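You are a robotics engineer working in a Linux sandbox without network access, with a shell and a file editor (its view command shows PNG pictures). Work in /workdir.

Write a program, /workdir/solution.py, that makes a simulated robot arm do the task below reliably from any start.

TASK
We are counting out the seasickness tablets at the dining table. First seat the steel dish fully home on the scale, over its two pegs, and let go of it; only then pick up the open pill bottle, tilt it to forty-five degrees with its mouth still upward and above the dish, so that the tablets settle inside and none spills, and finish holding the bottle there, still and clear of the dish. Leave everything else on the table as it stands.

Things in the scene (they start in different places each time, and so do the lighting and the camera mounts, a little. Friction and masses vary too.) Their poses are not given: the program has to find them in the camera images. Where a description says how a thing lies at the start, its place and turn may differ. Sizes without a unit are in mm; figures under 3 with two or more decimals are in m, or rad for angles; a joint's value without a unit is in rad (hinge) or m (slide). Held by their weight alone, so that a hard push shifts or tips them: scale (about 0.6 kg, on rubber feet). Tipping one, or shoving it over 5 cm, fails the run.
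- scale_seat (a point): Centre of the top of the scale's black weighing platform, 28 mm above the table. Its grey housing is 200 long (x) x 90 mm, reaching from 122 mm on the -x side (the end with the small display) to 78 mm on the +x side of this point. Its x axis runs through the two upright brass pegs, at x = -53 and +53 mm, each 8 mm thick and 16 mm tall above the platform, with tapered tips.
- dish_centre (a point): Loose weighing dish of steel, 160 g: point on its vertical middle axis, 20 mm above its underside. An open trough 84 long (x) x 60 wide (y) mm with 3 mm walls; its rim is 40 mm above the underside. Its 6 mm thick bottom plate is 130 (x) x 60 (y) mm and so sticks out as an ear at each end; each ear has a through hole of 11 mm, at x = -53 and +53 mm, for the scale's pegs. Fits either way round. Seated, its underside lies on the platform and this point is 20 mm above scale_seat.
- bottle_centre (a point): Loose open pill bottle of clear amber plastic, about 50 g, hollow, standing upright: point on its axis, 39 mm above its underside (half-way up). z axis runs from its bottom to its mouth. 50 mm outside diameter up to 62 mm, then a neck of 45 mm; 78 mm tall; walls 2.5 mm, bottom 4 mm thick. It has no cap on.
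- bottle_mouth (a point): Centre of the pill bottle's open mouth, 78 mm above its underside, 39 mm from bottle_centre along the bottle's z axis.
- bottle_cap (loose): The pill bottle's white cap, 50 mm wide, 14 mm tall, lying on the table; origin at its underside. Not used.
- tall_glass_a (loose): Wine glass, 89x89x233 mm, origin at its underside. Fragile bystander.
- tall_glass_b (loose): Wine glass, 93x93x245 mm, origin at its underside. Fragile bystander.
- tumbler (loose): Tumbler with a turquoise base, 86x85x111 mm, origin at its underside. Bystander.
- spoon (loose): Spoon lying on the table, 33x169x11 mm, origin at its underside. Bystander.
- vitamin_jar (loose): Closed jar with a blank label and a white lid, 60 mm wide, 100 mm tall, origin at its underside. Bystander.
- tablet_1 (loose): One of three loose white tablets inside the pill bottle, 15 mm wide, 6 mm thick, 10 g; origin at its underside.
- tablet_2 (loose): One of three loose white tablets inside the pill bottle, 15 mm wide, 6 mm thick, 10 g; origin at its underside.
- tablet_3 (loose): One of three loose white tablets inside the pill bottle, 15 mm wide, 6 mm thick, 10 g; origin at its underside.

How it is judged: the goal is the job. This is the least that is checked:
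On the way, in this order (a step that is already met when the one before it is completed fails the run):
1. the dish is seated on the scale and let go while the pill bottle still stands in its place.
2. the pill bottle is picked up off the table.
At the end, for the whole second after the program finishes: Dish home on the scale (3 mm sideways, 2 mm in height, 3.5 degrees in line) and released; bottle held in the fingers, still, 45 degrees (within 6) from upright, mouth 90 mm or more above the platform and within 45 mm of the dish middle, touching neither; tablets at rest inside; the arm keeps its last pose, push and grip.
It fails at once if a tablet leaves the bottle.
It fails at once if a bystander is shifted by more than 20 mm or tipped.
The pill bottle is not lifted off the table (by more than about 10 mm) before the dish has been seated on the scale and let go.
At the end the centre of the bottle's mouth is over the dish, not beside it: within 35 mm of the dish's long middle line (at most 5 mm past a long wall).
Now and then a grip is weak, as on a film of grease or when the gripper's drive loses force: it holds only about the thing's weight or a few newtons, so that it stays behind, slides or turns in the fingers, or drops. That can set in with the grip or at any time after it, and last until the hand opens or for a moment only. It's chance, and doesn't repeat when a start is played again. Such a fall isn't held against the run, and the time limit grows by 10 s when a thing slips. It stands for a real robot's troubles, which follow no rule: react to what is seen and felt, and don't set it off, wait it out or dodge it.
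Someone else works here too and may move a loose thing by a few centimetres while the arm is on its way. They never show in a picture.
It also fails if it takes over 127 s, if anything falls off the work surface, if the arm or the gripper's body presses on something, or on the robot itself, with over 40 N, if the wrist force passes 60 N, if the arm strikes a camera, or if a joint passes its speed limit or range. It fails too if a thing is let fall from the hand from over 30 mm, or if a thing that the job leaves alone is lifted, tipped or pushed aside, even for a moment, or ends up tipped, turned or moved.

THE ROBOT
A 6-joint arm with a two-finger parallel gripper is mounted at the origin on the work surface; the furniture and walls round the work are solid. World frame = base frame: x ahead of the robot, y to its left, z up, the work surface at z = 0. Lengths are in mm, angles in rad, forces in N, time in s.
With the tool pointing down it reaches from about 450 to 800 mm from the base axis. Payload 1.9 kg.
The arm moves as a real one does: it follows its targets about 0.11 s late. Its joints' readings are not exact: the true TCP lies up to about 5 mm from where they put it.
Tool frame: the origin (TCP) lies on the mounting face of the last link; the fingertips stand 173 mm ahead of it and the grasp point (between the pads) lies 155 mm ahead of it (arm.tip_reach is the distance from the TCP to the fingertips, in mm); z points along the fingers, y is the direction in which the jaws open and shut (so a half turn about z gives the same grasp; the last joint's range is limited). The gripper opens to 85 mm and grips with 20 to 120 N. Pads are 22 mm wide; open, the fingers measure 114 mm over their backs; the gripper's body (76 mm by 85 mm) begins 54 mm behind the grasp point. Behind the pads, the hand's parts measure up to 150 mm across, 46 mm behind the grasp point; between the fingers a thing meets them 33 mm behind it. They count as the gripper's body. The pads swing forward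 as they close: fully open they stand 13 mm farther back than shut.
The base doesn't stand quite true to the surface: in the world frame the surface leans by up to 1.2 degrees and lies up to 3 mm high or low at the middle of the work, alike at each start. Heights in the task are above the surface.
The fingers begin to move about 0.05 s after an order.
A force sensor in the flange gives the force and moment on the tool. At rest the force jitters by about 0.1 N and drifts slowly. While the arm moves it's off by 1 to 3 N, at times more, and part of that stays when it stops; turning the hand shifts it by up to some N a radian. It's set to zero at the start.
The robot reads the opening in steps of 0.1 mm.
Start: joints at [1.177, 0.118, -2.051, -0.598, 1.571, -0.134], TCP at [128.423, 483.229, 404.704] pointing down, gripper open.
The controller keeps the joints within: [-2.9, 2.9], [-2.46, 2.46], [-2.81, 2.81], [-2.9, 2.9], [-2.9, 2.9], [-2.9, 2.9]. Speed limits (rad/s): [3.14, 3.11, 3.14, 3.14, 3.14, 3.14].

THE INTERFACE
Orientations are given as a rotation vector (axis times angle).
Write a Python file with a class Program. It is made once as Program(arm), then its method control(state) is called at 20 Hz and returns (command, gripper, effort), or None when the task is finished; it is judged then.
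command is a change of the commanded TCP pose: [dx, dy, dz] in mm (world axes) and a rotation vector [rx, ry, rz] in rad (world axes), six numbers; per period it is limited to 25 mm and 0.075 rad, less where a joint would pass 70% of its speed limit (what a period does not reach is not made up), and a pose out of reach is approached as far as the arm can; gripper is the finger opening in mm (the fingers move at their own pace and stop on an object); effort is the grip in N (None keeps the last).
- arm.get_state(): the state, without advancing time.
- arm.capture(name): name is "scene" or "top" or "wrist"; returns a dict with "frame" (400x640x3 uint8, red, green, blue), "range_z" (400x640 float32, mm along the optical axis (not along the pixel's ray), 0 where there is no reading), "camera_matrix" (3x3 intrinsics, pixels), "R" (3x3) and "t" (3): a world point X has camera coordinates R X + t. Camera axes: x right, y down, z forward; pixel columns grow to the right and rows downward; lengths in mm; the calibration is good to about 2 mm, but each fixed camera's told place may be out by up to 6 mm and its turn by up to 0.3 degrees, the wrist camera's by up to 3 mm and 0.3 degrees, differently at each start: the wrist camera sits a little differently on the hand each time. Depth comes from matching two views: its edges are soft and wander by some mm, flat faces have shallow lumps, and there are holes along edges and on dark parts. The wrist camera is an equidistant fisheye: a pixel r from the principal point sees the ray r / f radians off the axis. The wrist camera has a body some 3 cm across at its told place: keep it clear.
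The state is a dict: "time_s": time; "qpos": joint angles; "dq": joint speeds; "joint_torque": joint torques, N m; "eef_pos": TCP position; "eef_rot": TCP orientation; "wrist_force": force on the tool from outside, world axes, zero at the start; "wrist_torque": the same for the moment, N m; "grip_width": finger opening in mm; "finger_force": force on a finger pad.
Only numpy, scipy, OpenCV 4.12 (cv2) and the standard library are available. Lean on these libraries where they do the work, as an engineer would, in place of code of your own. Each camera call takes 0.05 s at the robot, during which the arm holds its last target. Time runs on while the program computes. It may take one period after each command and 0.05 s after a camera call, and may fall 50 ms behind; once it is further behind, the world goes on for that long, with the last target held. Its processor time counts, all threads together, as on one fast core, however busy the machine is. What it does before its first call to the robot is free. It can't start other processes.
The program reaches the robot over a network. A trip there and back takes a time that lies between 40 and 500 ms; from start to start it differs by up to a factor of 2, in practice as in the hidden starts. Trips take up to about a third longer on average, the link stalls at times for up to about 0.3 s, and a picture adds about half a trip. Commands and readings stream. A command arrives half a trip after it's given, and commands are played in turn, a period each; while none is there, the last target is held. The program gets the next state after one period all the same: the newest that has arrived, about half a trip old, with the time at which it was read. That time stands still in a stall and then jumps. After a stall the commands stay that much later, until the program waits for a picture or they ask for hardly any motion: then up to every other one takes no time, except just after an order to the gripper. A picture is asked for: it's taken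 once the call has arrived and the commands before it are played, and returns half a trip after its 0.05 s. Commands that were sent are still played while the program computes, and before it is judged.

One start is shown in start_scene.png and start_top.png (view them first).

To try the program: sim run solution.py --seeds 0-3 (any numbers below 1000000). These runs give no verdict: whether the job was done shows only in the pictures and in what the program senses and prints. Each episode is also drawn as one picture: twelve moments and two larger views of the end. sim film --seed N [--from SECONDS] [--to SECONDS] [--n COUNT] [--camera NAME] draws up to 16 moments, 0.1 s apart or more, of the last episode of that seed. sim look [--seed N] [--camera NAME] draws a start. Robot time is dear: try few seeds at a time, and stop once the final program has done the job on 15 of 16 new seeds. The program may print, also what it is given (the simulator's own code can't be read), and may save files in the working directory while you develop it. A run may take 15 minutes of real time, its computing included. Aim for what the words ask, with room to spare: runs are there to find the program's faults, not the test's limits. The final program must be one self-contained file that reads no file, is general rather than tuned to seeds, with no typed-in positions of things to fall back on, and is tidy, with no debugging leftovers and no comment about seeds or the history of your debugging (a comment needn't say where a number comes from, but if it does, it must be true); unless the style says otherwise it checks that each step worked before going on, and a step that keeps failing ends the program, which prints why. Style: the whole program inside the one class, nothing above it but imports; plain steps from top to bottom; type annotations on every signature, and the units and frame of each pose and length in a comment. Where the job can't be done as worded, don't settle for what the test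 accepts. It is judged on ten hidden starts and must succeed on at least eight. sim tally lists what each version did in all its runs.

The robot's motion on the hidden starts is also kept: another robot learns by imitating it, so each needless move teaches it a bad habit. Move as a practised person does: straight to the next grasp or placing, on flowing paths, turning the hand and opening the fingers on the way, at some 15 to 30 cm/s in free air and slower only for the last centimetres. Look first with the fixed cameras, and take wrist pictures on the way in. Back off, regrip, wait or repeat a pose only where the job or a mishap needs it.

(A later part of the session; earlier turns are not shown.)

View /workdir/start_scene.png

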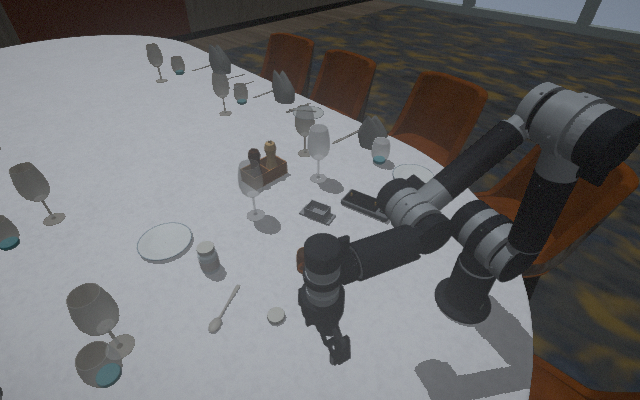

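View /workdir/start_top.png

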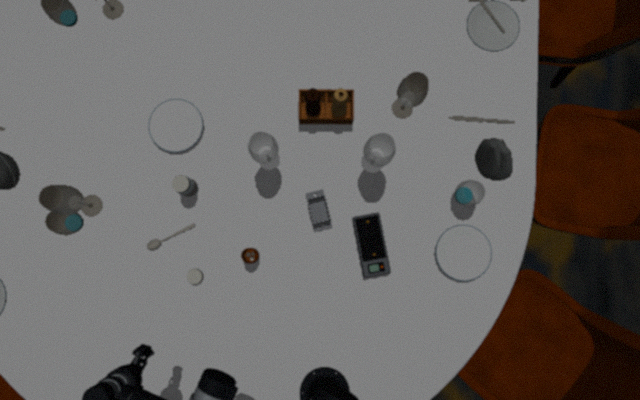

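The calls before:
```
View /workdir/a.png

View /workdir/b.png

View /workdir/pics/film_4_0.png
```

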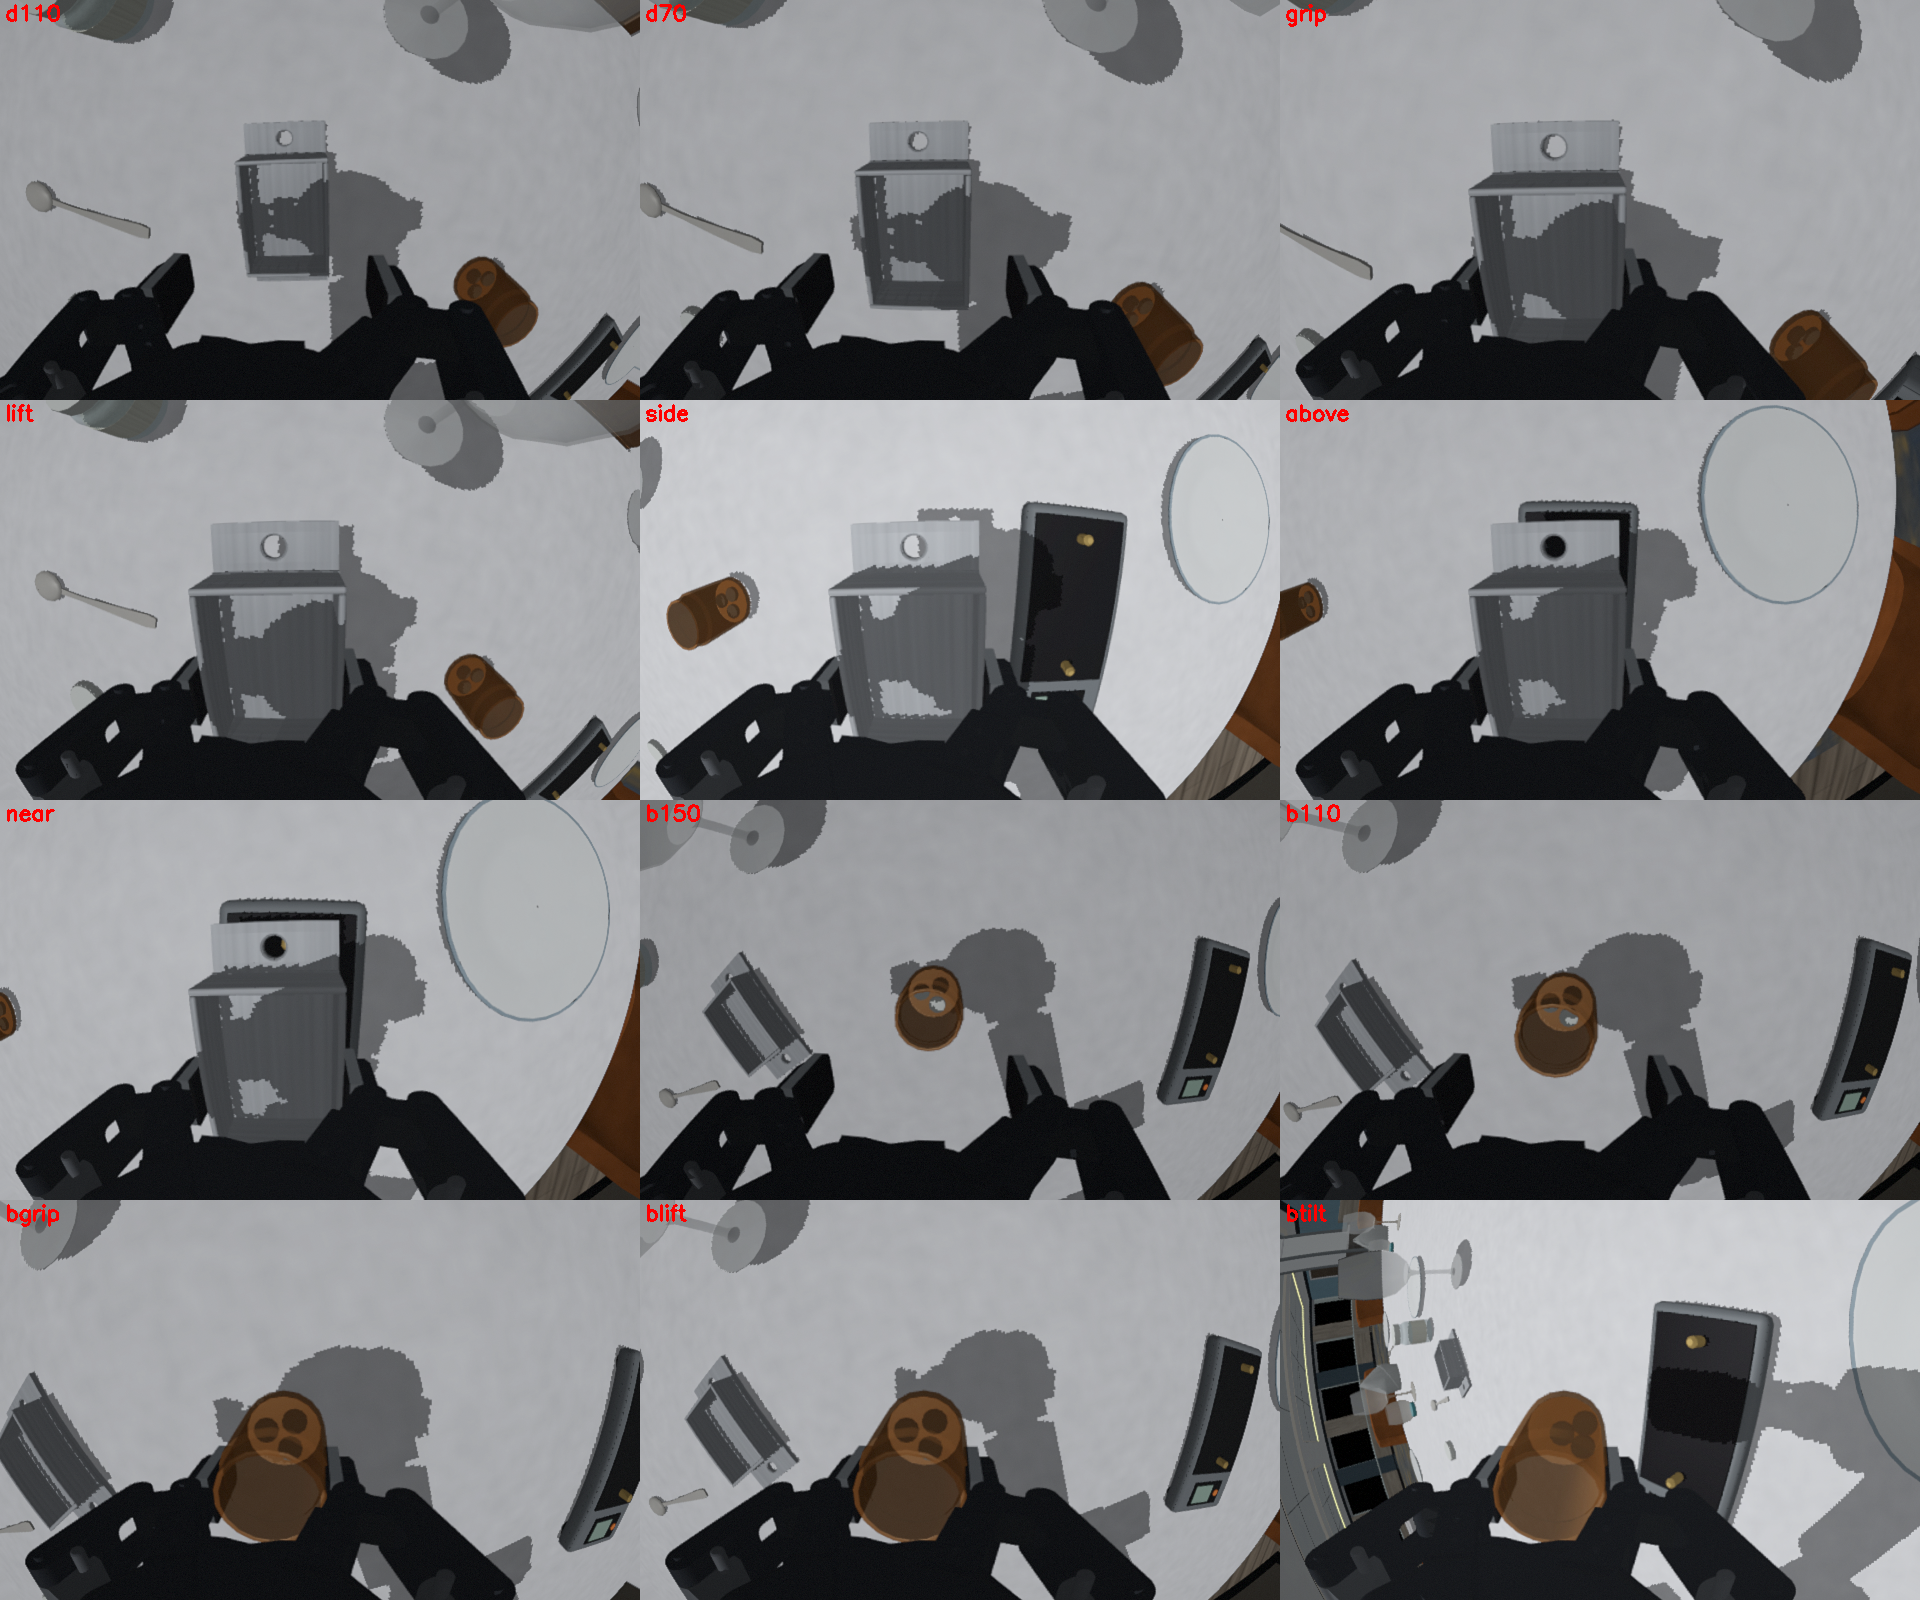

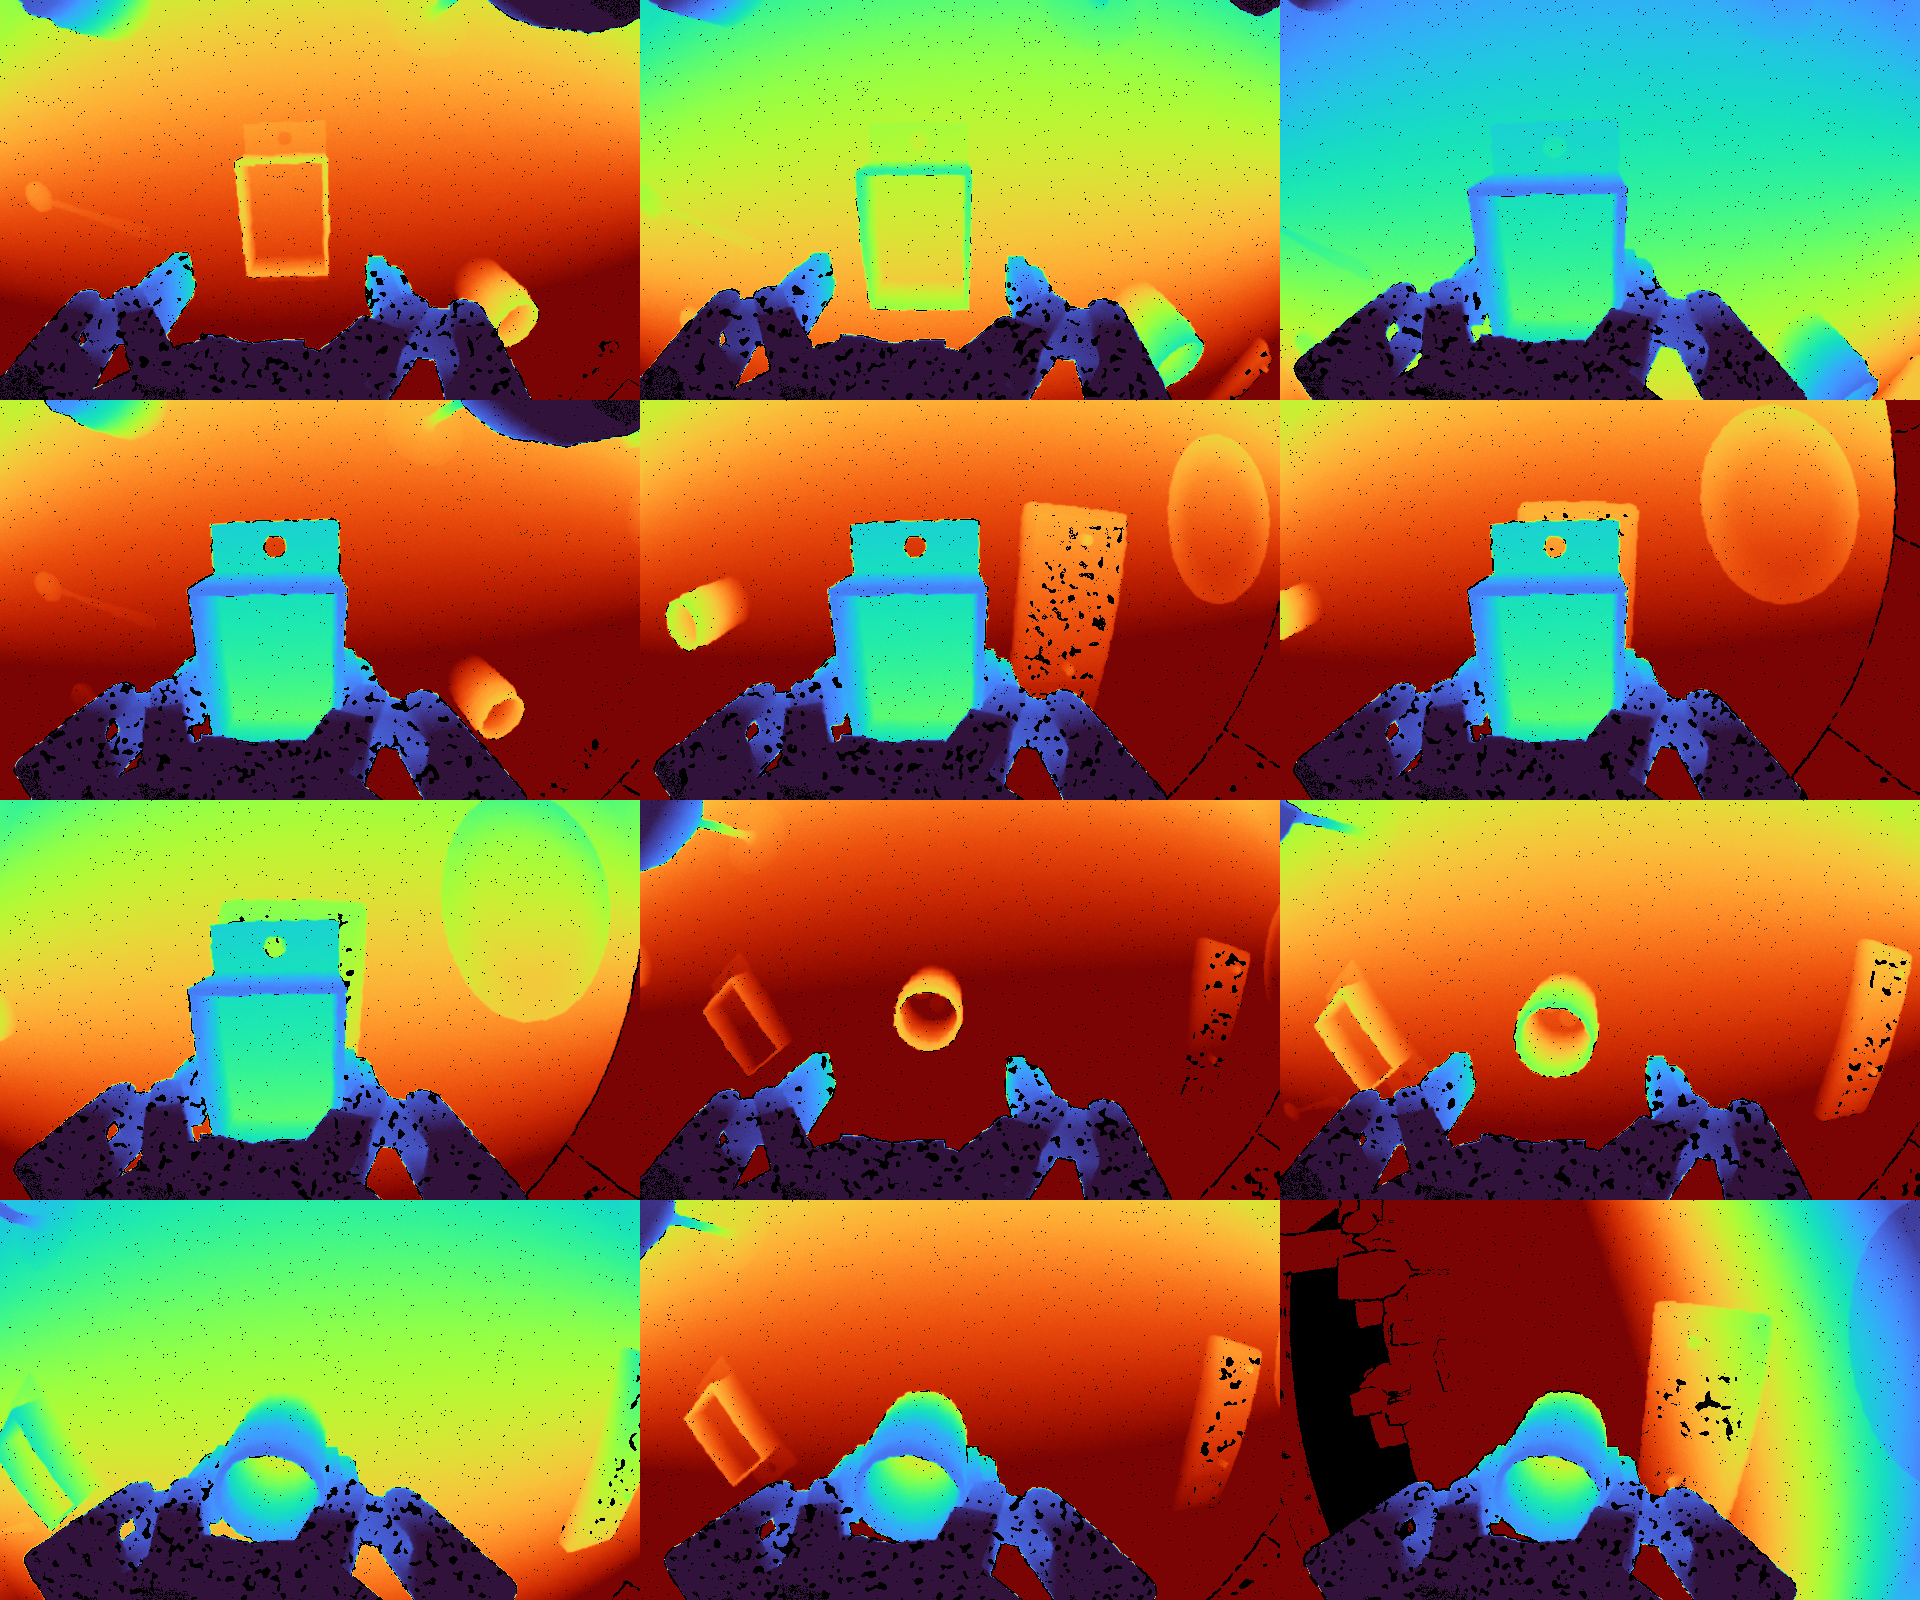

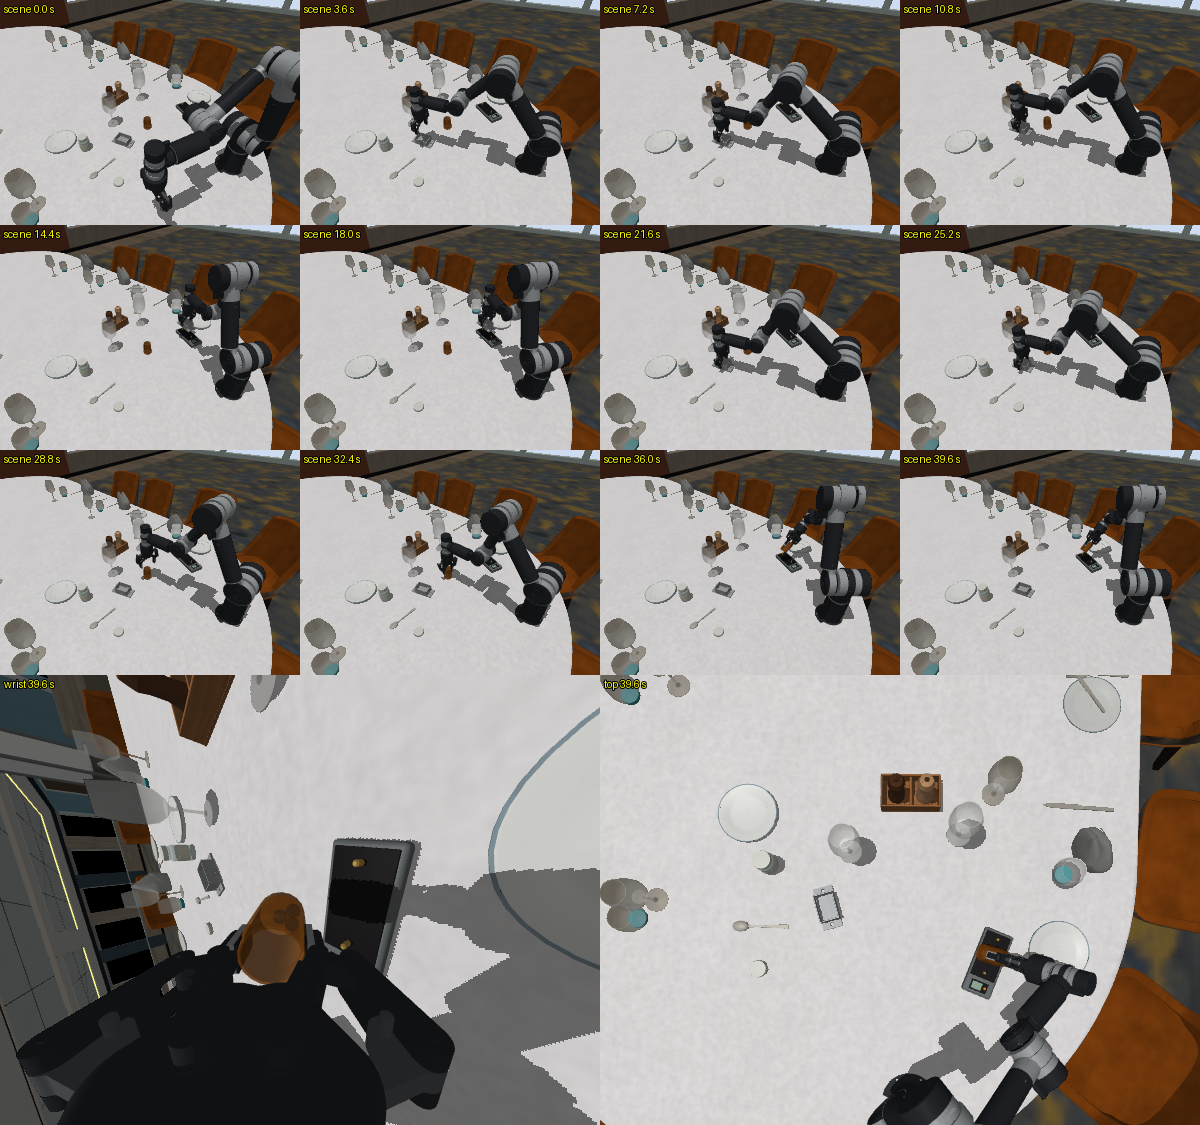

